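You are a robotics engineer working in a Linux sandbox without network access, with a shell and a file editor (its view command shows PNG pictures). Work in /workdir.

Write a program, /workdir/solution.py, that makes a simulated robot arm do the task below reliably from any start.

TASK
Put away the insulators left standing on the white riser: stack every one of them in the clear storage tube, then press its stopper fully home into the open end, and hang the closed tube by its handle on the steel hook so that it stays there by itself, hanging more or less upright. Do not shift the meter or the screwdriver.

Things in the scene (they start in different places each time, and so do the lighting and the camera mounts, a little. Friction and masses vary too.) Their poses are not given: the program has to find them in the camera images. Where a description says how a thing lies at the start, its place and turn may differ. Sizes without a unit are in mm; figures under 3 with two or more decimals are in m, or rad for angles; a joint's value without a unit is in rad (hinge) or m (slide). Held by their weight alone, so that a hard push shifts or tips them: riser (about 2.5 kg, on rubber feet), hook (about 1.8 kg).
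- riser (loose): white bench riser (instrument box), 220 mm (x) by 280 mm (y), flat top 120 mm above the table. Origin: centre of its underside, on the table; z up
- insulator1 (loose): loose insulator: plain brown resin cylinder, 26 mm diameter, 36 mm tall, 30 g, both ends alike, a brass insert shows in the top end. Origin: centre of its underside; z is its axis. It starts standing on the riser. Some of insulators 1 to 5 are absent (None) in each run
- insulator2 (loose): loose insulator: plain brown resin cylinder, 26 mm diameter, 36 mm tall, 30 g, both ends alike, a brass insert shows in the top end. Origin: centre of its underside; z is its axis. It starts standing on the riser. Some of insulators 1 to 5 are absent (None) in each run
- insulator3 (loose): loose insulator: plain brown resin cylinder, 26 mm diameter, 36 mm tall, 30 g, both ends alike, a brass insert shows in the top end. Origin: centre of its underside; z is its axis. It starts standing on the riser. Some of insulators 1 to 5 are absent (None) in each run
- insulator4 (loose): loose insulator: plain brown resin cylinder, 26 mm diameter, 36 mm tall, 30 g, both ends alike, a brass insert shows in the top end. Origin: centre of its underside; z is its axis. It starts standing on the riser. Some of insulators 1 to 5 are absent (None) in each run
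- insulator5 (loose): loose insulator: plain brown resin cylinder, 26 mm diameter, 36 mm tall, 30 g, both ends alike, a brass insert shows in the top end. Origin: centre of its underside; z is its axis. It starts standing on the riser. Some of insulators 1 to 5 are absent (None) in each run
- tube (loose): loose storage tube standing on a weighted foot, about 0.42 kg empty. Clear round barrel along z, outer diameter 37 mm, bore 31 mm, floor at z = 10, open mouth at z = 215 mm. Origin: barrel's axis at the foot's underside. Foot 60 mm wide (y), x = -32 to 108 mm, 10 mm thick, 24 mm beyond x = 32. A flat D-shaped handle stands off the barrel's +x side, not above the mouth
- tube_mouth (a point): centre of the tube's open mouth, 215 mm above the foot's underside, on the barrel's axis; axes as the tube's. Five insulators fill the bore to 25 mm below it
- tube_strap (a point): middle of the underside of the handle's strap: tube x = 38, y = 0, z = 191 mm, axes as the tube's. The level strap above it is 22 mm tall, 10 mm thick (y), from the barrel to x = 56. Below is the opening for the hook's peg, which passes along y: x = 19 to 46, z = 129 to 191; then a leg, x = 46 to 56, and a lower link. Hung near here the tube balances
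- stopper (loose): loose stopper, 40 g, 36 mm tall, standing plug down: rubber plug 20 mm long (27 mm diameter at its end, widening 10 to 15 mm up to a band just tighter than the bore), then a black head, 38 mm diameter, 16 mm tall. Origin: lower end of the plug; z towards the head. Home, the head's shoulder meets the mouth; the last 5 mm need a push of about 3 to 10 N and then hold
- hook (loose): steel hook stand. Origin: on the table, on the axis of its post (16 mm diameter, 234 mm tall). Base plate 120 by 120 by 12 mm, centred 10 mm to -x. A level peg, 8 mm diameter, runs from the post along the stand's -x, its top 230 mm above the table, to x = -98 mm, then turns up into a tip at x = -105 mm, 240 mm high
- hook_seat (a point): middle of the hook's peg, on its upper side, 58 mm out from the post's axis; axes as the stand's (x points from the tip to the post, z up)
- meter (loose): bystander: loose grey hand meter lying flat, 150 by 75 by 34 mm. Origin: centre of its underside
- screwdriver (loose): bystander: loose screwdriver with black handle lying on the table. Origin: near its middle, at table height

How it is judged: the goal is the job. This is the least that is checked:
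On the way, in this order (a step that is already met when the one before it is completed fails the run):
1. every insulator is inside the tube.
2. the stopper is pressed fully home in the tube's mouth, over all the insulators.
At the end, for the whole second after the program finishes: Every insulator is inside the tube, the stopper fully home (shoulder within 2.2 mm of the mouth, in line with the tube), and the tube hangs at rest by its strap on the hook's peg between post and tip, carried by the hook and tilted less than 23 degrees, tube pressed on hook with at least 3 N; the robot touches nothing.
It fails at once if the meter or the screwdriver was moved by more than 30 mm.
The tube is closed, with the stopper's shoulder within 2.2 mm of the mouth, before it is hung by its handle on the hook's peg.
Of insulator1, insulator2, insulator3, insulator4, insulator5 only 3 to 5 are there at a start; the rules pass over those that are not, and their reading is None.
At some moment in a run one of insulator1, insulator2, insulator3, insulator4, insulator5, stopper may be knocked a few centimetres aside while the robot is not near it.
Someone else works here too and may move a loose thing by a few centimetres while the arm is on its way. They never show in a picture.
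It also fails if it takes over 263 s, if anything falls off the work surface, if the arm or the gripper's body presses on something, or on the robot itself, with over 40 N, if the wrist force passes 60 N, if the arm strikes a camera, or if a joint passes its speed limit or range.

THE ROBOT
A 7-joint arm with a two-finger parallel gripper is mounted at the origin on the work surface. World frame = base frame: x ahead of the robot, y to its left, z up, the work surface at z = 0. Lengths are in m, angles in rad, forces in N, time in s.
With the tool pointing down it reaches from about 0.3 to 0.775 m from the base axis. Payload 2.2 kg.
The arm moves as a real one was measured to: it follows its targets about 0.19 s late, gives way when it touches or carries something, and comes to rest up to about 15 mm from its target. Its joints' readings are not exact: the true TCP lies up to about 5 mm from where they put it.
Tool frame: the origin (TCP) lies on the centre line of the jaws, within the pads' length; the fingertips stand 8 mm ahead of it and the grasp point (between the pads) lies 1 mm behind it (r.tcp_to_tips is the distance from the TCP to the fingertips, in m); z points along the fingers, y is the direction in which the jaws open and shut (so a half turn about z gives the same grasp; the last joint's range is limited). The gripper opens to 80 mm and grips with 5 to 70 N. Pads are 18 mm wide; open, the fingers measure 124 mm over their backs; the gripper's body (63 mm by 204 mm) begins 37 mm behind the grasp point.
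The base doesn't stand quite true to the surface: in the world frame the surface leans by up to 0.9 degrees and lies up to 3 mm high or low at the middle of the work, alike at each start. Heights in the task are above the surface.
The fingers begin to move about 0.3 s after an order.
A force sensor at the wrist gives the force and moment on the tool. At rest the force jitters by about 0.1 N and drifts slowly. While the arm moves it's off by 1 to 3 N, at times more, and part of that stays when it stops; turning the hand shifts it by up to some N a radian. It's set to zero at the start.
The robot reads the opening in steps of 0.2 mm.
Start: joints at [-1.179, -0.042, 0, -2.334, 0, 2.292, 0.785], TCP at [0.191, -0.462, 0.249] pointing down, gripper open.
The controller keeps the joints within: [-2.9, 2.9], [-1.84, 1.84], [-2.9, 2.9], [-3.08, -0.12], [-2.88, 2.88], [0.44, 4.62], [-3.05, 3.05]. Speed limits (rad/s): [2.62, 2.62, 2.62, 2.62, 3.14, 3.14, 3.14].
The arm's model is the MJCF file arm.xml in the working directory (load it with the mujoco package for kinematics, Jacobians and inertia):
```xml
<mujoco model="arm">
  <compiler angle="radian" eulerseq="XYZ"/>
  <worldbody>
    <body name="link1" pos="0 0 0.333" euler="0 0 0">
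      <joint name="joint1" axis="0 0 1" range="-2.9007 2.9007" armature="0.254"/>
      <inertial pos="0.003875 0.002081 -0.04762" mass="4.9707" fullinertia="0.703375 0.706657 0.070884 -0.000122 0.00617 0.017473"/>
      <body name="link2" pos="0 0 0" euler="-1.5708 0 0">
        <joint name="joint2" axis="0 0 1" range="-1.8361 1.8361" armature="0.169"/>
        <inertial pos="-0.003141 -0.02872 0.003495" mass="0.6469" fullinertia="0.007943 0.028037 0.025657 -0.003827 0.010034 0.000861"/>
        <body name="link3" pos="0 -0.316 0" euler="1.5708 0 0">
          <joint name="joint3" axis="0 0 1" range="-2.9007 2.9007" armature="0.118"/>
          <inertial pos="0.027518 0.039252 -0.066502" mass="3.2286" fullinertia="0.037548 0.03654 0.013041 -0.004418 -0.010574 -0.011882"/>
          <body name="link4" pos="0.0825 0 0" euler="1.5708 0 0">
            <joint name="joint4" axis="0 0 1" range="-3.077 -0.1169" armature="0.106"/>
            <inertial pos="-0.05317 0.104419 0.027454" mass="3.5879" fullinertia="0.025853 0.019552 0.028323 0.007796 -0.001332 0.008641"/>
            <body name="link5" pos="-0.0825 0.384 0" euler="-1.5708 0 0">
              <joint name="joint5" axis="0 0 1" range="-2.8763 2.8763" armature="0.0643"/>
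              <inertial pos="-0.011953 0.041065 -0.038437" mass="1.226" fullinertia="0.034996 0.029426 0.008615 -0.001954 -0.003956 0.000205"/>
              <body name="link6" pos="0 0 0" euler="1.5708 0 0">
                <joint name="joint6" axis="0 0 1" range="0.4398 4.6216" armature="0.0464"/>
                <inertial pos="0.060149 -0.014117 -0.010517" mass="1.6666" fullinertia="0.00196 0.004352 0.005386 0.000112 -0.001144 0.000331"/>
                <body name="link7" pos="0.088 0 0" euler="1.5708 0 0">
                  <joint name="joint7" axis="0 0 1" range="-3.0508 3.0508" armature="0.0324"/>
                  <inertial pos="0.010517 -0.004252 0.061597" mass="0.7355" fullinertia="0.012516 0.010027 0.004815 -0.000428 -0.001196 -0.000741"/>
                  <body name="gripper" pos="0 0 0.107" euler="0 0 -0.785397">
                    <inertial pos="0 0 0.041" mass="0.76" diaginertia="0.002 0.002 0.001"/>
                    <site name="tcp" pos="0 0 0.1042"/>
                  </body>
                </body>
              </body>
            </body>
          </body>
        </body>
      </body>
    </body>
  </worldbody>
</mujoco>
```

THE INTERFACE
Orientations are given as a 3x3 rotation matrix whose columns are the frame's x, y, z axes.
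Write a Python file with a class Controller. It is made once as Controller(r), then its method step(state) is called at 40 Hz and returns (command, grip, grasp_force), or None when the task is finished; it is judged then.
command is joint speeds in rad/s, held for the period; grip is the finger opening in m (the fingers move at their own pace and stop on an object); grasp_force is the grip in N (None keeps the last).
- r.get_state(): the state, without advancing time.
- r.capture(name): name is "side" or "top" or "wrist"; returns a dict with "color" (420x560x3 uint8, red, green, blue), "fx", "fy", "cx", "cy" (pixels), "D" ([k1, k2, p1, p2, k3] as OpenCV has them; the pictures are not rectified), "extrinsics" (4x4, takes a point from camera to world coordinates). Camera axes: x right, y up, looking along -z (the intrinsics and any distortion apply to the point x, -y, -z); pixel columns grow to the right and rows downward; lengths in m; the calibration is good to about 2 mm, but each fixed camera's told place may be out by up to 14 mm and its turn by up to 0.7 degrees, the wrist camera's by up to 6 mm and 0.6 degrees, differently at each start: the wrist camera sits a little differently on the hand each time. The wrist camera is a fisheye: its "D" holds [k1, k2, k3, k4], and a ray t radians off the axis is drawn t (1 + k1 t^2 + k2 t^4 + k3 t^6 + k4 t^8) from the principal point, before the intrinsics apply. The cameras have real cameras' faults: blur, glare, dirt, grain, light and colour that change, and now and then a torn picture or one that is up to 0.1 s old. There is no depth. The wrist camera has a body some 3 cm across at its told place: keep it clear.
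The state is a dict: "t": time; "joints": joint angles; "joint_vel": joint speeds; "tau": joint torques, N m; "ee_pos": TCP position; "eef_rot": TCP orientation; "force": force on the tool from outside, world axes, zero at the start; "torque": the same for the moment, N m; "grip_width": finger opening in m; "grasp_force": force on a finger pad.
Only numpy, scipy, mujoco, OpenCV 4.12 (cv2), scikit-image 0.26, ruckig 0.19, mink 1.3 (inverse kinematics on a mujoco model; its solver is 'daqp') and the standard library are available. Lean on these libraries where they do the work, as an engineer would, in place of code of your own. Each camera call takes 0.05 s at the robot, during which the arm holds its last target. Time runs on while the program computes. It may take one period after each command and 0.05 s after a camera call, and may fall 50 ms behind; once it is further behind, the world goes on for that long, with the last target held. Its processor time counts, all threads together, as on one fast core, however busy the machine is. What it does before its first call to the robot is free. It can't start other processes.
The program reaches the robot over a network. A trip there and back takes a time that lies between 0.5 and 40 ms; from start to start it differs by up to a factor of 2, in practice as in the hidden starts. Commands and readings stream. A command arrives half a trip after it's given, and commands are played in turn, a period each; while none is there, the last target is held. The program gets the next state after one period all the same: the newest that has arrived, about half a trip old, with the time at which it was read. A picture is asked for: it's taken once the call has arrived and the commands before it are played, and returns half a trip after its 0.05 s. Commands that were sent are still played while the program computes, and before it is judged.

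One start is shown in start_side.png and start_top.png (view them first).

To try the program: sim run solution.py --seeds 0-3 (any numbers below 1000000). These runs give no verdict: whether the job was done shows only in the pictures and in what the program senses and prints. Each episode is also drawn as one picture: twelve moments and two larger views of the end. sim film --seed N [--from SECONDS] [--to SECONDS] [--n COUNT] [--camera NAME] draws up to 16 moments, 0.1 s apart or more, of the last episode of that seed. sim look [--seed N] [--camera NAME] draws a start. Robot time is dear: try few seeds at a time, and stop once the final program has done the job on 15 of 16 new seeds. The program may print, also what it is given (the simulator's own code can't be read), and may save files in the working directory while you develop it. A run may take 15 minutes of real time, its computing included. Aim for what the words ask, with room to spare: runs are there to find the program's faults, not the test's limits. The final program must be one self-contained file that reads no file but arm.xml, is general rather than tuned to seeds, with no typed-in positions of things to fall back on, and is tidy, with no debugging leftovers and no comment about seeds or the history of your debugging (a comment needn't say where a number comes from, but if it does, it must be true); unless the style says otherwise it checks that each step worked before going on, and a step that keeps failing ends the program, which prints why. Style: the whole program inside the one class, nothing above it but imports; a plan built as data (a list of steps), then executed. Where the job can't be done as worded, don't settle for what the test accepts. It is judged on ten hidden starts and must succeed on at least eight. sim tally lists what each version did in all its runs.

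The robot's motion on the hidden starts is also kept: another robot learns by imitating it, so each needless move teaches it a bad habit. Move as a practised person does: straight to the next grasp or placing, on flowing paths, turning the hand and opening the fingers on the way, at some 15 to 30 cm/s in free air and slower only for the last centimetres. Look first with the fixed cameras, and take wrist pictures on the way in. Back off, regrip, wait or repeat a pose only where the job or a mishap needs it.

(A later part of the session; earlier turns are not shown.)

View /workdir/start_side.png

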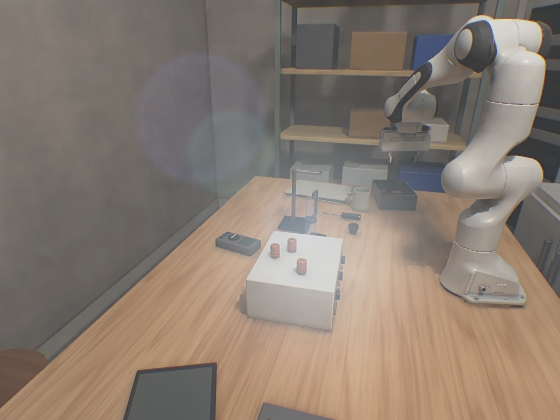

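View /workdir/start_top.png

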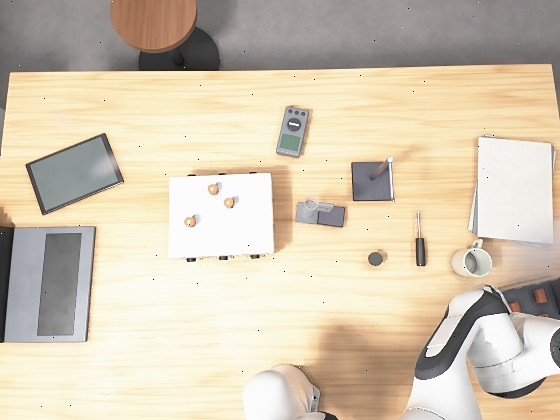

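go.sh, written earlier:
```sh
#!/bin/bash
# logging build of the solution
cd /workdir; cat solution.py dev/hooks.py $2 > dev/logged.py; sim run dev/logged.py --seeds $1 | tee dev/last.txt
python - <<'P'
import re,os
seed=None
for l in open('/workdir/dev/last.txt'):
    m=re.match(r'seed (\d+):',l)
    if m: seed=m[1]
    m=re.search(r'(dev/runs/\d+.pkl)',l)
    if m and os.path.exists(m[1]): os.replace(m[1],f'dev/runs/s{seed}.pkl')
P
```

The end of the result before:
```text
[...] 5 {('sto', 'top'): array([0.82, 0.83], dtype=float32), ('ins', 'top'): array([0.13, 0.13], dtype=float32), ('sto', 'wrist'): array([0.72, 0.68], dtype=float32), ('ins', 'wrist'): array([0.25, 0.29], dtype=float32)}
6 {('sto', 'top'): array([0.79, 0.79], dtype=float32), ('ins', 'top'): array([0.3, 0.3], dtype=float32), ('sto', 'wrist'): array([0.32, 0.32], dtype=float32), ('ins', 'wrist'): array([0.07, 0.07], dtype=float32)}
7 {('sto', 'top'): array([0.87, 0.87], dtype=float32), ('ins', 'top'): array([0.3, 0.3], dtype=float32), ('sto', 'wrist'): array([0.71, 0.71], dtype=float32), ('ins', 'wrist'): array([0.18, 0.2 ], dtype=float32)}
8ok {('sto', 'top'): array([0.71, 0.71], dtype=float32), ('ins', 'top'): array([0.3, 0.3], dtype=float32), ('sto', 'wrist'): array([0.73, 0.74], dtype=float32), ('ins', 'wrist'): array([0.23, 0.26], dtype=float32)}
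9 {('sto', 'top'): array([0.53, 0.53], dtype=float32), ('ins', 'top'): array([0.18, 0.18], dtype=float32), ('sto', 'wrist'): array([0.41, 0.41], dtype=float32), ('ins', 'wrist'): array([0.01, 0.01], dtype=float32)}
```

```bash
cd /workdir/dev && python pl.py 7 20 46; cd ..; awk 'length>120{print FILENAME": "FNR": "length}' solution.py; python - <<'E'
import re
s=open('/workdir/solution.py').read()
for n in set(re.findall(r'def (\w+)',s))|set(re.findall(r'^    ([A-Z_]+) =',s,re.M))|set(re.findall(r'self\.(\w+)',s)):
    if len(re.findall(r'\b'+n+r'\b',s))<2: print('unused',n)
E
```

View /workdir/dev/P.png

```text
solution.py: 411: 122
solution.py: 700: 123
solution.py: 1212: 121
solution.py: 1246: 122
solution.py: 1262: 121
solution.py: 1274: 121
solution.py: 1490: 121
solution.py: 1527: 122
solution.py: 1547: 125
unused __init__
```

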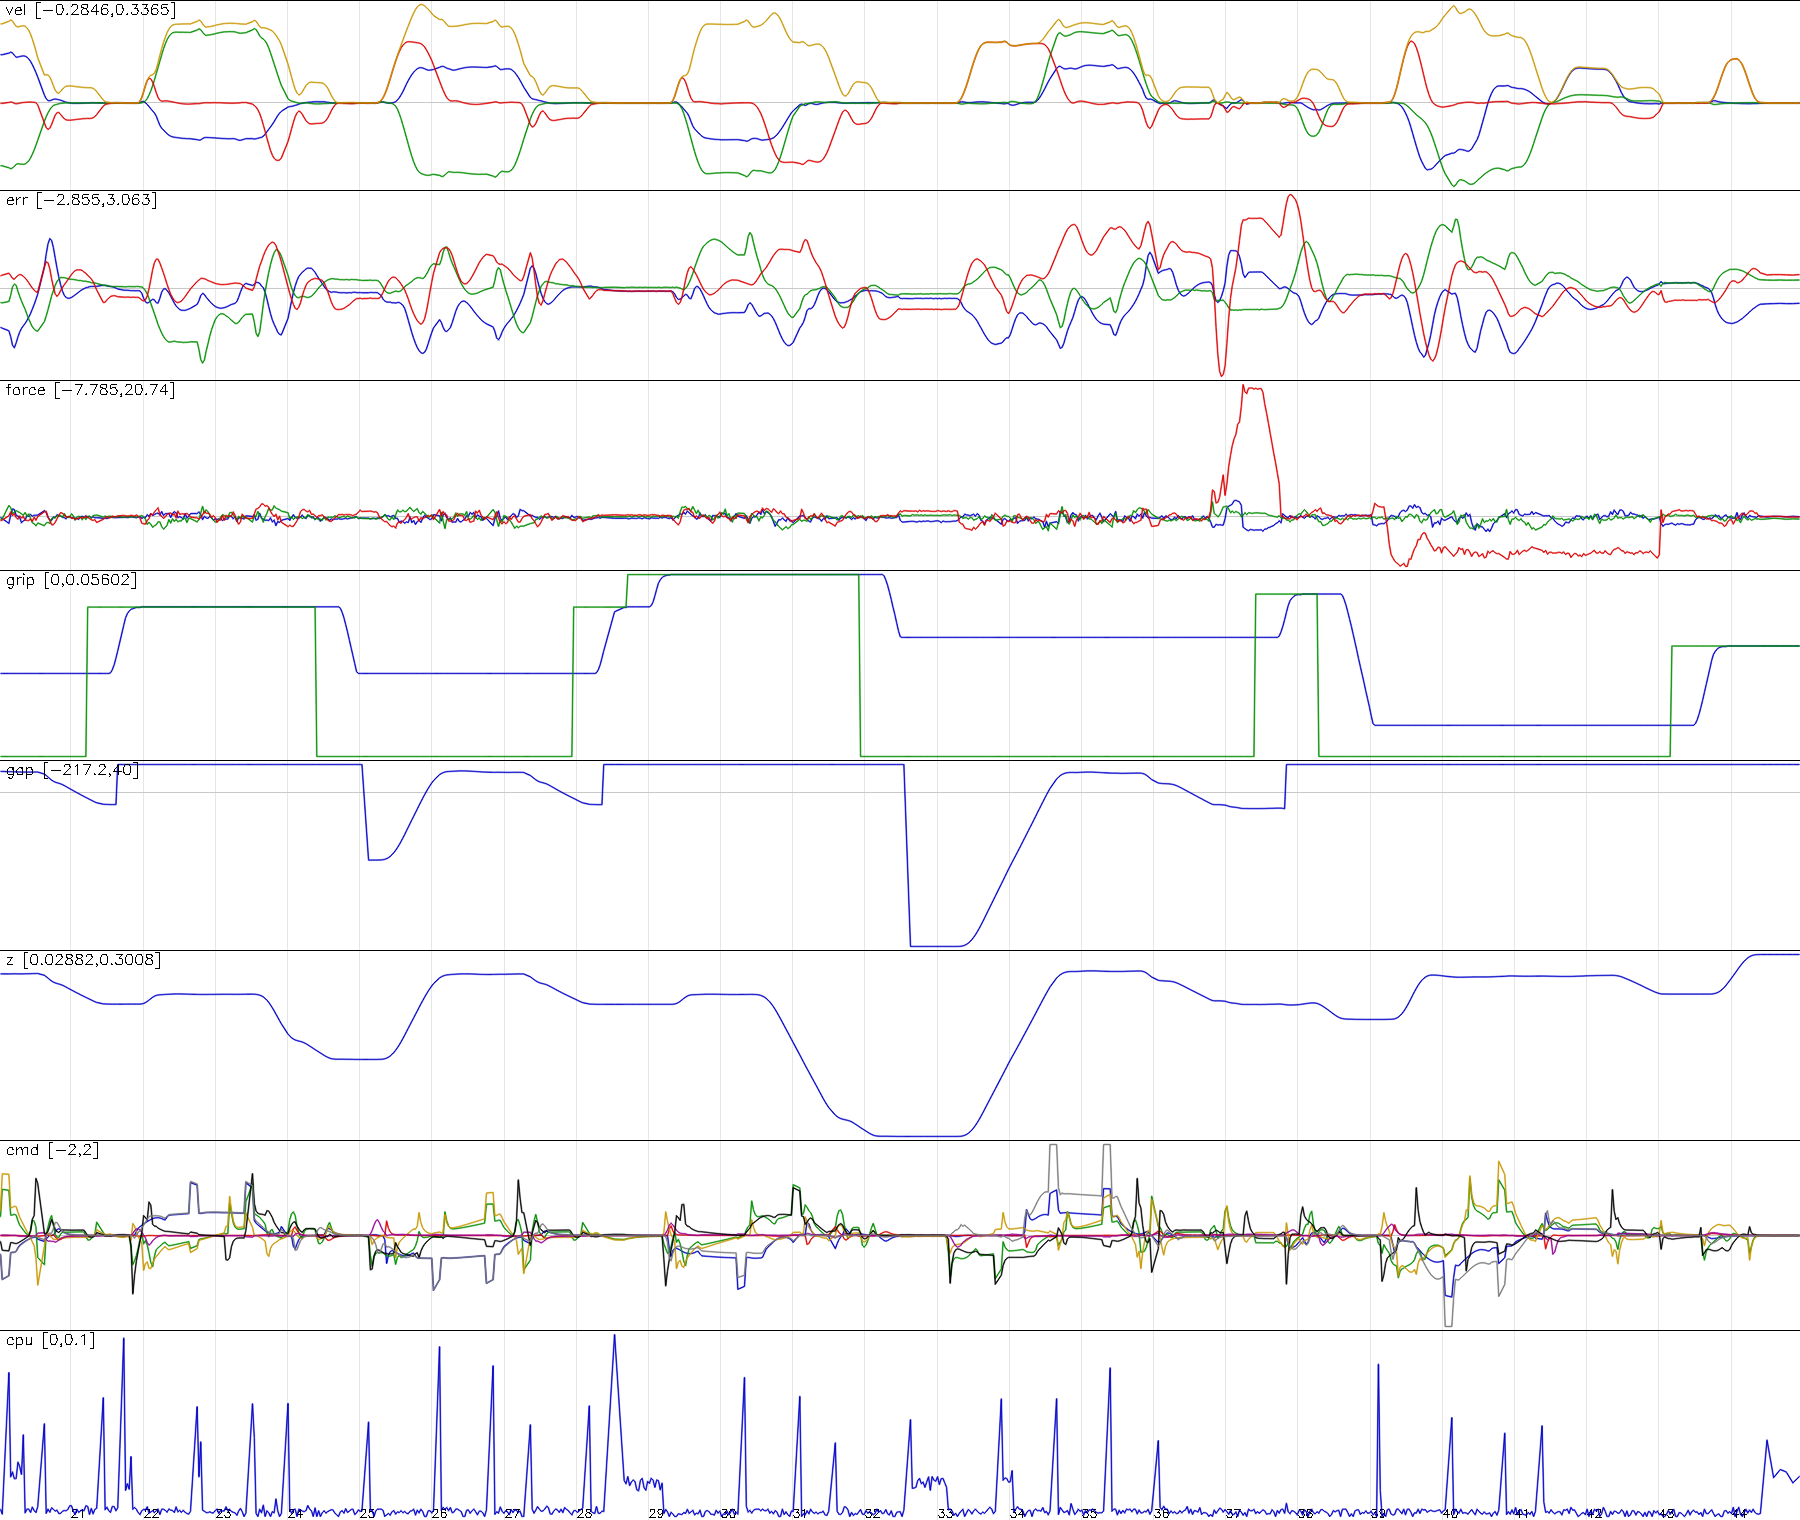

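```bash
cd /workdir && cp solution.py dev/v8.py && cat > /tmp/e.py <<'E'
import sys; sys.path.insert(0,'dev')
import edit
from edit import *
a=edit.s.index('    def shortfall'); b=edit.s.index('    def swing_to')
edit.s=edit.s[:a]+edit.s[b:]
meth('swing_to','''
    def swing_to(self, target, lane=None):
        """Starts the quickest clear arc to the target and returns the time at which it ends."""
        start = self.goal()
        delta = target - start
        if np.linalg.norm(delta[:2]) < 0.012 and abs(delta[5]) < 0.1:
            return self.stroke_to(target, 0.15)
        boxes = self.hand_boxes(self.grip or self.state["grip_width"])
        points = self.obstacles()
        points = points[self.near_line(points, start, target)]
        room_at_ends = self.distances(np.array([start, target]), boxes, points, 0.55)

        def shortfall(arc, sample):
            """Whole millimetres by which an arc passes too close. Near its ends it may be closer."""
            path = start + self.travel(arc.strokes, np.linspace(0, arc.end, int(arc.end / 0.07) + 2))
            away = np.linalg.norm(path[:, None, :3] - [start[:3], target[:3]], axis=2)
            wanted = np.minimum(0.022, (0.7 * room_at_ends + 0.2 * np.maximum(0, away - 0.03)).min(1))
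            room = self.distances(path, boxes, sample, 0.55)
            return round(1000 * np.max((wanted - room) * (1 + 2 * (room < 0.004))))

        arcs = sorted(self.arcs(delta, lane), key=lambda arc: arc.cost)
        for arc in arcs:
            if shortfall(arc, points[::7]) <= 0 and shortfall(arc, points) <= 0:
                break
            yield from self.breathe()
        else:
            arc = min(arcs, key=lambda arc: shortfall(arc, points))
            yield
        for stroke in arc.strokes:
            stroke.start += self.now
        self.strokes += arc.strokes
        return self.end_time()
''')
rep('''"""Ways to overlap strokes up, across and down, as (cost, duration, strokes).''','''"""Ways to overlap strokes up, across and down.''')
rep('''yield end + 3.0 * over, end, [up, *across, down]''','''yield SimpleNamespace(cost=end + 3.0 * over, end=end, strokes=[up, *across, down])''')
rep('''        costs = {}
        for yaw in self.yaws_in_range(start + np.arange(-36, 37) * 0.15, name):
            if kind == "lying insulator":
                onward = 15 * askew(yaw, name) + 100 * (askew(yaw, name) > 0.45)
            else:
                onward = askew(yaw, "tube") if kind == "stopper" else abs(self.drop_yaw(yaw) - yaw)
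            column''','''        def turning(yaw):
            if kind == "lying insulator":
                return abs(yaw - start) + 15 * askew(yaw, name) + 100 * (askew(yaw, name) > 0.45)
            return abs(yaw - start) + (askew(yaw, "tube") if kind == "stopper" else abs(self.drop_yaw(yaw) - yaw))

        costs = {}
        for yaw in sorted(self.yaws_in_range(start + np.arange(-36, 37) * 0.15, name), key=turning):
            if costs and turning(yaw) > min(costs.values()):
                break
            column''')
rep('''            costs[yaw] = (abs(yaw - start) + onward + over_clutter
                          + 100 * max(0, 0.025 - room) + 1000 * max(0, 0.01 - room))
''','''            costs[yaw] = turning(yaw) + over_clutter + 100 * max(0, 0.025 - room) + 1000 * max(0, 0.01 - room)
''')
# long lines
rep('''            match = self.align(picture, self.shapes["head"], tube.R, head, [0.003] * 2 + [1e-4] * 4, self.solids(picture))
''','''            match = self.align(picture, self.shapes["head"], tube.R, head, [0.003] * 2 + [1e-4] * 4,
                               self.solids(picture))
''')
rep('''        turns = (Rotation.from_rotvec(path[:, 3:] * [1, 1, 0]) * Rotation.from_rotvec(path[:, 3:] * [0, 0, 1])).as_matrix()
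        local = (points[None] - path[:, None, :3]) @ (turns * [1, -1, -1])
''','''        turns = Rotation.from_rotvec(path[:, 3:] * [1, 1, 0]) * Rotation.from_rotvec(path[:, 3:] * [0, 0, 1])
        local = (points[None] - path[:, None, :3]) @ (turns.as_matrix() * [1, -1, -1])
''')
rep('''        own = ~self.hidden(eye, points + np.where(rim[:, None], 0.002 * view, 0.0008 * out - 0.003 * view), shape.solids)
''','''        beside = points + np.where(rim[:, None], 0.002 * view, 0.0008 * out - 0.003 * view)
        own = ~self.hidden(eye, beside, shape.solids)
''')
rep('''        i, j = np.arange(len(pixels)), np.argmax(peak * middle / (middle + 25) * np.exp(-0.5 * (k / spread) ** 2), axis=1)
''','''        i = np.arange(len(pixels))
        j = np.argmax(peak * middle / (middle + 25) * np.exp(-0.5 * (k / spread) ** 2), axis=1)
''')
rep('''            offsets, strength = self.find_edges(picture, pixels + normals * swell[:, None], normals, outline.rim, spread)
''','''            pixels = pixels + normals * swell[:, None]
            offsets, strength = self.find_edges(picture, pixels, normals, outline.rim, spread)
''')
rep('''                               pixels=pixels + normals * (swell + offsets)[:, None], weights=weights, fit=fit, size=size,''','''                               pixels=pixels + normals * offsets[:, None], weights=weights, fit=fit, size=size,''')
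rep('''            free &= np.any(np.abs((places - p[:2]) @ R[:2, :2] - [face.middle, 0]) > np.add(face.size, 0.02) / 2, axis=1)
''','''            local = (places - p[:2]) @ R[:2, :2] - [face.middle, 0]
            free &= np.any(np.abs(local) > np.add(face.size, 0.02) / 2, axis=1)
''')
rep('''            thin, thick = np.median(self.sample(picture.image, self.project(picture, ends @ match.R.T + match.p)), (1, 2))
''','''            colour = self.sample(picture.image, self.project(picture, ends @ match.R.T + match.p))
            thin, thick = np.median(colour, axis=(1, 2))
''')
rep('''        outside = np.hypot(x, y) - size[0] / 2 if round_ else np.maximum(abs(along) - size[0] / 2, abs(across) - size[1] / 2)
''','''        outside = np.maximum(abs(along) - size[0] / 2, abs(across) - size[1] / 2)
        if round_:
            outside = np.hypot(x, y) - size[0] / 2
''')
rep('''early = [t for t in np.arange(end - 0.7, self.now + 0.45, -0.75)]''','''early = list(np.arange(end - 0.7, self.now + 0.45, -0.75))''')
rep('''    def add_thing(self, name, kind, x, y, yaw, support=0.0):
''','''    def add_thing(self, name, kind, x, y, yaw, support=0.0):
        """A thing is confirmed once its way round is settled, and pinned by a sharp close picture."""
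''')
rep('''    def find_stopper(self):
''','''    def find_stopper(self):
        """Searches the whole table for the stopper."""
''')
rep('''    def still_held(self):
''','''    def still_held(self):
        """Whether the jaws still stand at the held thing's width; if not, it is written off."""
''')
rep('''    def photo(self, camera):
''','''    def photo(self, camera):
        """A picture, smoothed, with the camera's pose as the filter has it."""
''')
rep('''    def hidden(eye, points, solids):
''','''    def hidden(eye, points, solids):
        """For each point, whether a solid lies between it and the eye."""
''')
save()
E
python /tmp/e.py; cd dev; cat > t9.py <<'E'
from rp import *
import v8
for sd in ('7','8ok','9'):
  d=load(sd)
  for k,p in enumerate(d['pics']):
    if p['cam']!='wrist' or k<2 or np.linalg.norm(p['twist'][:3])>.003 or 'tube' not in p['things'] or p['shot']['color'].shape[0]<10: continue
    c,pic=restore(d,k); res=[]
    if c.held=='lying insulator': continue
    st=p['state']; h=st['eef_rot'][:,0]
    for C in (v8.Controller,Controller):
        c.__class__=C; c.strokes=[]; c.origin=np.r_[st['ee_pos'],0,0,np.arctan2(h[1],h[0])]; c.grip=.046
        t=time.process_time()
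        if not c.held and any(m[0]=='held' for m in p['m']):
            near=min([n for n in c.things if n[:3] in('ins','sto')],key=lambda n:np.linalg.norm(c.pose(n)[1]-st['ee_pos']),default=None)
        if c.held: tg=c.piece_over_mouth(.014,c.drop_yaw(c.origin[5]))
        else:
            n=(c.insulators()+['stopper'])[0]; g=c.GRASPS[c.things[n].kind]; tg=c.hand_over(n,[0,0,g.height+.027],drain(c.pick_yaw(n,g)))
        e=drain(c.swing_to(tg)); res+=[time.process_time()-t,e-c.now,tg[5]]
    print(sd,k,c.held,np.array(res))
E
OMP_NUM_THREADS=1 python t9.py;  OMP_NUM_THREADS=1 python off.py | awk '{print $1,$2,$3,gsub(/ins:/,"")}' | tr '\n' ';'
```

```text
7 7 None [ 0.05  1.26 -1.04  0.03  1.26 -1.04]
7 12 None [ 0.05  2.41 -1.04  0.03  2.41 -1.04]
7 16 None [ 0.04  0.4  -1.05  0.02  0.4  -1.05]
7 21 None [ 0.05  2.27 -1.06  0.03  2.27 -1.06]
7 25 None [ 0.05  0.98 -1.06  0.02  0.98 -1.06]
7 30 None [ 0.05  2.27 -1.07  0.02  2.27 -1.07]
7 34 None [ 0.03  0.41 -1.07  0.01  0.41 -1.07]
7 39 None [ 0.3   2.47 -1.23  0.42  2.47 -1.23]
7 44 None [ 0.03  0.4  -1.23  0.01  0.4  -1.23]
8ok 7 None [ 0.06  1.03 -0.28  0.03  1.03 -0.28]
8ok 13 None [ 0.05  2.53 -0.08  0.03  2.53 -0.08]
8ok 17 None [ 0.04  0.41 -0.09  0.01  0.41 -0.09]
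8ok 22 None [ 0.05  1.9  -0.05  0.02  1.9  -0.05]
8ok 25 None [ 0.04  0.41 -0.05  0.01  0.41 -0.05]
8ok 30 None [ 0.05  2.   -0.05  0.02  2.   -0.05]
8ok 34 None [ 0.04  0.41 -0.06  0.01  0.41 -0.06]
8ok 39 None [ 0.02  1.8  -0.96  0.02  1.8  -0.96]
8ok 43 None [ 0.02  0.68 -0.67  0.02  0.68 -0.67]
9 7 None [ 0.04  0.4  -1.19  0.01  0.4  -1.19]
9 15 None [ 0.05  1.   -1.19  0.02  1.   -1.19]
9 17 None [0.04 0.4  0.23 0.02 0.4  0.23]
9 22 None [0.05 1.56 0.23 0.03 1.56 0.23]
9 27 None [0.04 0.8  0.22 0.01 0.8  0.22]
9 31 None [ 0.03  0.41 -1.28  0.    0.41 -1.28]
9 34 None [0.04 0.4  1.39 0.01 0.4  1.39]
9 38 None [0.02 2.04 2.29 0.02 2.04 2.29]
9 43 None [0.02 0.73 2.29 0.02 0.73 2.29]
0 None 0.67 5;1 None 0.63 5;2 None 0.71 5;3 None 0.91 5;4 None 1.02 5;5 None 0.69 5;6 None 0.96 3;7 None 0.85 4;8 None 0.61 3;9 None 0.95 4;10 None 0.74 3;11 None 0.68 5;12 None 0.97 4;13 None 0.91 3;
```

```bash
cd /workdir && cat > /tmp/e.py <<'E'
import sys; sys.path.insert(0,'dev')
import edit
from edit import *
rep('''        arcs = sorted(self.arcs(delta, lane), key=lambda arc: arc.cost)
        for arc in arcs:
            if shortfall(arc, points[::7]) <= 0 and shortfall(arc, points) <= 0:
                break
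            yield from self.breathe()
        else:
            arc = min(arcs, key=lambda arc: shortfall(arc, points))
            yield
        for stroke in arc.strokes:
            stroke.start += self.now
        self.strokes += arc.strokes
''','''        least = np.inf
        for arc in sorted(self.arcs(delta, lane), key=lambda arc: arc.cost):
            if shortfall(arc, points[::7]) < least and (lack := shortfall(arc, points)) < least:
                least, chosen = lack, arc.strokes
            if least <= 0:
                break
            yield from self.breathe()
        for stroke in chosen:
            stroke.start += self.now
        self.strokes += chosen
''')
save()
E
python /tmp/e.py; cd dev; OMP_NUM_THREADS=1 python t9.py | grep "^7 39\|8ok 13"; cd ..; cat > dev/x_rim.py <<'E'

_B2=Controller
class Controller(_B2):
    """Mishap: first entry of insulator 2 and of the stopper aim 7 mm off."""
    done=set()
    def enter_mouth(s,depth,yaw):
        key=(s.held,s.stacked)
        if key not in s.done and (s.stacked==1 or s.held=='stopper'):
            s.done.add(key); s.x[s.things['tube'].index[0]]+=.007
            yield from s.until(s.stroke_to(s.piece_over_mouth(s.GATE,yaw),.05))
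        return (yield from super().enter_mouth(depth,yaw))
E
bash dev/go.sh 10 dev/x_rim.py; python dev/sum.py 10; bash dev/go.sh 11-12;  python dev/sum.py 11 12
```

```text
7 39 None [ 0.33  2.47 -1.23  0.45  2.47 -1.23]
8ok 13 None [ 0.06  2.53 -0.08  0.03  2.53 -0.08]
seed 10: ran (40.27 s, 0.6 s of it while the program computed)
  peaks (forces smoothed over 0.04 s; joint_speed as a share of its limit): {'wrist_N': 22.37, 'joint_speed': 0.4}; upsets: ['insulator2 knocked at 15.7 s']
  printed:
    14.6 s, 'drop_in insulator 1': the piece met the rim; trying again.
    29.8 s, 'press_stopper': the piece met the rim; trying again.
    Done after 38.9 s: 3 insulators in the closed tube, which hangs on the hook.
    dev/runs/221847534.pkl mount [ 5.   3.5 -3.  -1.2 -6.8  2.3] joints [ 0.2  0.1 -0.6  0.4  7.9 -4.  -8.9] plane [-3.3  9.3 -3.8] swell -0.23
seed 10 drawn, picture: /workdir/pics/film_30_10.png
1 run
#### seed 10 58 pics
  7.39 ENTRY track [-0.  -0.1] F=[ 0.   0.2 -0.1]
 15.84 ENTRY track [ 0.1 -0. ] F=[ 0.4 -0.2 -0.4]
 16.06 MOVED insulator 2 [46.2 -8.3  0.1]
 21.79 ENTRY track [-0.1 -0.3] F=[ 0.3  0.  -0.8]
 31.01 ENTRY track [-0.1  0.1] F=[-0.1 -0.2 -0.3]
 31.81 PROUD -0.9 F=[-3.3  2.2 22. ]
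 36.56 SEAT dz=-0.2 F=[-1.   0.5  0.1]
 37.90 HUNG q=0.60 p=[-0.07 -0.66 -0.49] tilt=0.7 | looks 12 until  38.89 ptp [0.58 1.02 0.  ]
seed 11: ran (66.04 s, 0.53 s of it while the program computed)
  peaks (forces smoothed over 0.04 s; joint_speed as a share of its limit): {'wrist_N': 23.08, 'joint_speed': 0.62}; upsets: ['insulator5 knocked at 23.3 s']
  printed:
    46.4 s, 'hang_tube': the peg does not take the tube's weight; trying again.
    52.7 s, 'hang_tube': the peg does not take the tube's weight; trying again.
    58.6 s, 'hang_tube': the peg does not take the tube's weight; trying again.
    Giving up at 'hang_tube': the peg does not take the tube's weight.
    dev/runs/222054440.pkl mount [ 4.9 -1.1 -2.   7.1  1.1 -3. ] joints [  1.2   3.6   0.7  -0.1  13.8  10.9 -12.3] plane [-2.5 20.8 -0.9] swell -0.21
seed 12: ran (40.93 s, 0.82 s of it while the program computed)
  peaks (forces smoothed over 0.04 s; joint_speed as a share of its limit): {'wrist_N': 19.91, 'joint_speed': 0.38}; upsets: ['insulator3 knocked at 19.4 s']
  printed:
    Done after 39.5 s: 4 insulators in the closed tube, which hangs on the hook.
    dev/runs/221974636.pkl mount [-0.9  0.5  2.9  4.4 -4.5  0.4] joints [  0.8   0.3   0.7  -0.8  10.4  -8.3 -11.1] plane [-2.9  9.7 -1.4] swell -0.39
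seed 11 drawn, picture: /workdir/pics/film_32_11.png
seed 12 drawn, picture: /workdir/pics/film_32_12.png
2 run
#### seed 11 58 pics
  1.57 MOVED hook [ -9.1 -13.8  -5.7]
  7.08 ENTRY track [ 0.2 -0.1] F=[-0.2  0.1  0.1]
 12.90 ENTRY track [-0.3 -0.3] F=[0.2 0.3 0. ]
 18.23 ENTRY track [-0.3 -0.2] F=[ 0.1 -0.2 -0.2]
 24.76 ENTRY track [-0.1 -0.3] F=[-0.3 -0.1  0. ]
 25.07 MOVED insulator 2 [52.9 13.2  0.1]
 30.74 ENTRY track [-0.2 -0.2] F=[ 0.1 -0.  -0.1]
 36.97 ENTRY track [-0.  -0.4] F=[ 0.   0.1 -0.5]
 37.79 PROUD 1.9 F=[-1.4  3.3 23. ]
 46.74 MOVED hook [ 4.8 -0.9  4.4]
#### seed 12 57 pics
  2.29 MOVED hook [2.6 1.4 3.1]
  8.18 ENTRY track [ 0.1 -0.1] F=[-0.5  0.2 -0.3]
 12.87 ENTRY track [0.1 0.2] F=[-0.6  0.4  0.2]
 18.06 ENTRY track [0.1 0.2] F=[-0.5  0.3  0.4]
 22.91 ENTRY track [-0.1  0. ] F=[-0.2  0.2  0.1]
 29.34 ENTRY track [-0.4  0.3] F=[-0.  -0.   0.1]
 30.14 PROUD -2.3 F=[-1.6  2.1 20. ]
 37.12 SEAT dz=1.7 F=[-0.6  0.6  0.9]
 38.43 HUNG q=0.45 p=[-1.12  1.8  -1.28] tilt=0.5 | looks 13 until  39.49 ptp [0.23 0.89 0.01]
```

```bash
cd /workdir && python dev/ev.py 11 0 9 | grep -v "weak\|stroke" | cut -c1-110; python dev/ev.py 11 36 54 | cut -c1-110; cd dev; python pl.py 11 36 54
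```

View /workdir/dev/P.png

View /workdir/pics/film_32_11.png

```text
  0.06 PIC 0 top
  0.06    riser q=0.86 sh=1.00 L=367 sur=0.9 lag=0 d=[ 0.7  0.5 -1.1 -0. ]
  0.06    hook q=0.80 sh=1.00 L=277 sur=0.3 lag=0 d=[ 0.4 -1.4  1.7  0. ]
  0.06    meter q=0.55 sh=1.00 L=143 sur=0.0 lag=0 d=[ 0.1 -0.  -0.3 -0. ]
  0.06    tube q=0.65 sh=1.00 L=258 sur=0.4 lag=0 d=[-1.2  0.2 -2.5 -0. ]
  0.06    stopper q=0.91 sh=1.00 L=46 sur=0.1 lag=0 d=[ 0.  0. -0. -0.]
  0.06    insulator 1 q=0.89 sh=1.00 L=35 sur=0.0 lag=0 d=[-0. -0. -0. -0.]
  0.06    insulator 2 q=0.82 sh=1.00 L=36 sur=0.0 lag=0 d=[ 0. -0.  0.  0.]
  0.06    insulator 3 q=0.78 sh=1.00 L=35 sur=0.1 lag=0 d=[-0.1 -0.1  0.  -0. ]
  0.06    insulator 4 q=0.89 sh=1.00 L=38 sur=0.1 lag=0 d=[-0. -0. -0. -0.]
  0.06    insulator 5 q=0.89 sh=1.00 L=35 sur=0.2 lag=0 d=[-0. -0. -0. -0.]
  0.06 === survey
  0.42 PIC 1 wrist v=0.000
  0.42    pads q=0.82 sh=1.00 L=55 sur=3.8 lag=0 d=[ 4.8 -1.6 -1.8]
  0.42 === pick
  1.38 PIC 2 wrist v=0.266
  1.57    tube q=0.56 sh=0.71 L=137 sur=0.4 lag=-4 d=[-1.2 -0.4 -0.5  0. ]
  1.57    stopper q=0.92 sh=1.00 L=57 sur=4.3 lag=1 d=[ 6.6 -2.   0.  -0. ]
  1.57    hook q=0.72 sh=1.00 L=350 sur=819.0 lag=1 d=[0. 0. 0. 0.] REJECT
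  1.57 MOVED hook [ -9.1 -13.8  -5.7]
  1.57    hook q=0.72 sh=1.00 L=350 sur=2.2 lag=5 d=[ -1.5  -2.9 -11.7  -0.1]
  2.14 PIC 3 wrist v=0.254
  2.29    hook q=0.46 sh=1.00 L=477 sur=1.9 lag=4 d=[ 1.8  0.4 -4.  -0. ]
  2.29    stopper q=0.83 sh=1.00 L=54 sur=0.1 lag=6 d=[ 0.2  0.3 -0.  -0. ]
  2.29    tube q=0.80 sh=1.00 L=289 sur=11.1 lag=7 d=[ 3.3 -4.2  0.9 -0. ]
  2.29    insulator 5 q=0.96 sh=0.74 L=37 sur=1.2 lag=9 d=[ 1.1 -0.4 -0.  -0. ]
  2.89 PIC 4 wrist v=0.273
  2.92    stopper q=0.90 sh=1.00 L=62 sur=0.1 lag=2 d=[-0.1  0.2  0.  -0. ]
  2.92    hook q=0.58 sh=0.81 L=387 sur=2.4 lag=-1 d=[-0.9  0.7 -6.4 -0. ]
  2.92    tube q=0.59 sh=1.00 L=442 sur=2.7 lag=4 d=[ 1.3 -0.1 -6.6 -0.1]
  2.92    insulator 5 q=0.94 sh=0.74 L=44 sur=0.3 lag=5 d=[ 0.7  0.   0.  -0. ]
  3.38 PIC 5 wrist v=0.169
  3.38    insulator 5 q=0.93 sh=1.00 L=94 sur=1.2 lag=4 d=[ 2.7  2.3 -0.  -0. ]
  4.50 PIC 6 wrist v=0.000
  4.50    pads q=0.95 sh=1.00 L=40 sur=0.1 lag=0 d=[ 0. -0. -0.]
  4.50    held q=0.70 sh=0.62 L=84 sur=0.5 lag=0 d=[-0.3 -0.   0.2]
  4.50 === drop_in
  5.49 PIC 7 wrist v=0.285
  5.64    hook q=0.56 sh=0.95 L=468 sur=0.2 lag=6 d=[-0.3  0.   2.9  0. ]
  5.64    stopper q=0.82 sh=1.00 L=62 sur=0.3 lag=5 d=[-0. -0. -0.  0.]
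  5.64    tube q=0.46 sh=1.00 L=410 sur=3.0 lag=3 d=[ 0.1  0.2 -1.   0. ]
  6.13 PIC 8 wrist v=0.073
  6.13    tube q=0.62 sh=0.90 L=321 sur=3.8 lag=6 d=[ 0.7  0.5  1.4 -0. ]
  6.47 PIC 9 wrist v=0.007
  6.47    tube q=0.70 sh=0.87 L=325 sur=3.7 lag=5 d=[ 0.3 -0.5  2.5 -0. ]
  7.08 ENTRY track [ 0.2 -0.1] F=[-0.2  0.1  0.1]
  7.27 PIC 10 top
  7.27    insulator 4 q=0.81 sh=1.00 L=38 sur=0.1 lag=5 d=[-0.2 -0.2  0.   0. ]
  7.27    insulator 2 q=0.84 sh=1.00 L=36 sur=0.0 lag=5 d=[0.1 0.1 0.  0. ]
  7.27    insulator 1 q=0.90 sh=1.00 L=35 sur=0.2 lag=5 d=[ 0.2  0.3  0.  -0. ]
  7.27    insulator 3 q=0.90 sh=1.00 L=35 sur=0.3 lag=5 d=[ 0.6  0.2  0.  -0. ]
  7.27    riser q=0.82 sh=1.00 L=365 sur=0.6 lag=5 d=[-0.2  0.2 -0.1 -0. ]
  7.58 PIC 11 wrist v=0.002
  7.71    tube q=0.61 sh=0.88 L=379 sur=1.9 lag=-1 d=[ 0.8  0.1  2.  -0. ]
  7.71    stopper q=0.80 sh=1.00 L=71 sur=1.2 lag=-1 d=[-0.6  0.6  0.   0.1]
  7.71    hook q=0.48 sh=1.00 L=621 sur=253.3 lag=-1 d=[0. 0. 0. 0.] REJECT
  7.71 === pick
  8.93 PIC 12 wrist v=0.268
  8.93    riser q=0.72 sh=0.92 L=375 sur=0.1 lag=1 d=[ 0.  -0.1  0.  -0. ]
  8.93    insulator 1 q=0.89 sh=0.60 L=39 sur=0.1 lag=1 d=[ 0.1  0.1 -0.  -0. ]
  8.93    stopper q=0.83 sh=1.00 L=59 sur=0.1 lag=0 d=[-0. -0. -0.  0.]
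  8.93    tube q=0.61 sh=1.00 L=463 sur=0.6 lag=1 d=[-0.1  0.1 -0.3  0. ]
 36.02 PIC 50 wrist v=0.067
 36.02    tube q=0.66 sh=0.93 L=367 sur=5.4 lag=-11 d=[-0.   0.1 -0.9 -0. ]
 36.02 stroke [-0.1  0.1 -0.   0.5 -0.9 -0.2]
 36.37 PIC 51 wrist v=0.002
 36.37    tube q=0.66 sh=0.92 L=369 sur=8.2 lag=2 d=[-0.1  0.1 -2.1  0. ]
 36.37 stroke [-0.2  0.1 -0.   0.6 -0.9 -0.2]
 36.37 stroke [  0.5   0.2 -34.    0.7  -0.2   0.8]
 36.97 ENTRY track [-0.  -0.4] F=[ 0.   0.1 -0.5]
 37.79 PROUD 1.9 F=[-1.4  3.3 23. ]
 38.22 stroke [27.8 28.1  0.   0.1 -0.6 -3.2]
 38.22 stroke [  0.    0.  -22.6   0.    0.    0. ]
 38.22 === take_tube
 39.52 === hang_tube
 40.33 PIC 52 wrist v=0.171
 40.33    riser q=0.66 sh=1.00 L=357 sur=0.0 lag=1 d=[-0.  0.  0. -0.]
 40.33    hook q=0.55 sh=1.00 L=381 sur=0.2 lag=2 d=[-0.  -0.  -0.1 -0. ]
 40.33 stroke [ 0.  -0.  -0.   0.  -0.  -0.1]
 40.83 PIC 53 wrist v=0.096
 40.83    hook q=0.57 sh=1.00 L=448 sur=21.5 lag=-27 d=[ 0.4 -0.3 -0.4  0. ]
 40.83 stroke [ 0.  -0.4  0.2  0.3 -0.   0.6]
 40.83 stroke [-26.5 -88.   -0.3   0.7   1.5  -0. ]
 41.67 stroke [ -4.8   1.7 -28.1   0.4  -0.2   0.8]
 45.00 stroke [34.2 95.9  0.4 -1.1 -1.5 -0.8]
 46.42 stroke [-2.9 -9.6 -0.   0.1  0.2  0. ]
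 46.42 === hang_tube
 46.62 PIC 54 wrist v=0.010
 46.62      weak hook q=0.50 sh=1.00 L=438
 46.72      weak hook q=0.51 sh=1.00 L=433
 46.72      weak hook q=0.41 sh=1.00 L=394
 46.74      weak hook q=0.48 sh=1.00 L=443
 46.74    hook q=0.50 sh=1.00 L=438 sur=40.4 lag=0 d=[0. 0. 0. 0.] REJECT
 46.74 MOVED hook [ 4.8 -0.9  4.4]
 46.74    hook q=0.50 sh=1.00 L=438 sur=37.0 lag=-1 d=[ 1.6 -2.4 23.4  0.2]
 46.74 stroke [-6.7  0.2  1.1  0.2 -0.7 77.3]
 46.93 PIC 55 wrist v=0.013
 46.93      weak hook q=0.50 sh=1.00 L=443
 47.03      weak hook q=0.50 sh=1.00 L=443
 47.03      weak hook q=0.50 sh=1.00 L=438
 47.06      weak hook q=0.46 sh=1.00 L=451
 47.06      weak hook q=0.41 sh=1.00 L=434
 47.08    hook q=0.50 sh=1.00 L=443 sur=18.7 lag=4 d=[1.2 0.1 4.3 0.1]
 47.08 stroke [-0.4  0.4  0.5  0.1 -0.2  4.4]
 47.08 stroke [-19.2 -89.7  -0.3   1.2   1.4  -0.1]
 47.93 stroke [ -4.7   1.2 -28.1   0.4  -0.2   0.8]
 51.26 stroke [26.  98.2  0.4 -1.8 -1.4 -0.7]
 52.68 stroke [-2.1 -9.8 -0.   0.1  0.2 -0. ]
 52.68 === hang_tube
 52.88 PIC 56 wrist v=0.009
 52.88      weak hook q=0.51 sh=1.00 L=426
 52.98      weak hook q=0.51 sh=1.00 L=426
 53.00      weak hook q=0.51 sh=1.00 L=435
 53.00      weak hook q=0.44 sh=1.00 L=404
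 53.02    hook q=0.51 sh=1.00 L=426 sur=7.7 lag=0 d=[ 1.5 -0.9 -0.1  0. ]
 53.02 stroke [ 1.1 -0.9  0.2  0.   0.  -0.1]
 53.02 stroke [-19.2 -89.7  -0.3   1.3   1.4  -0.1]
 53.88 stroke [ -4.6   1.2 -28.1   0.5  -0.2   0.8]
```

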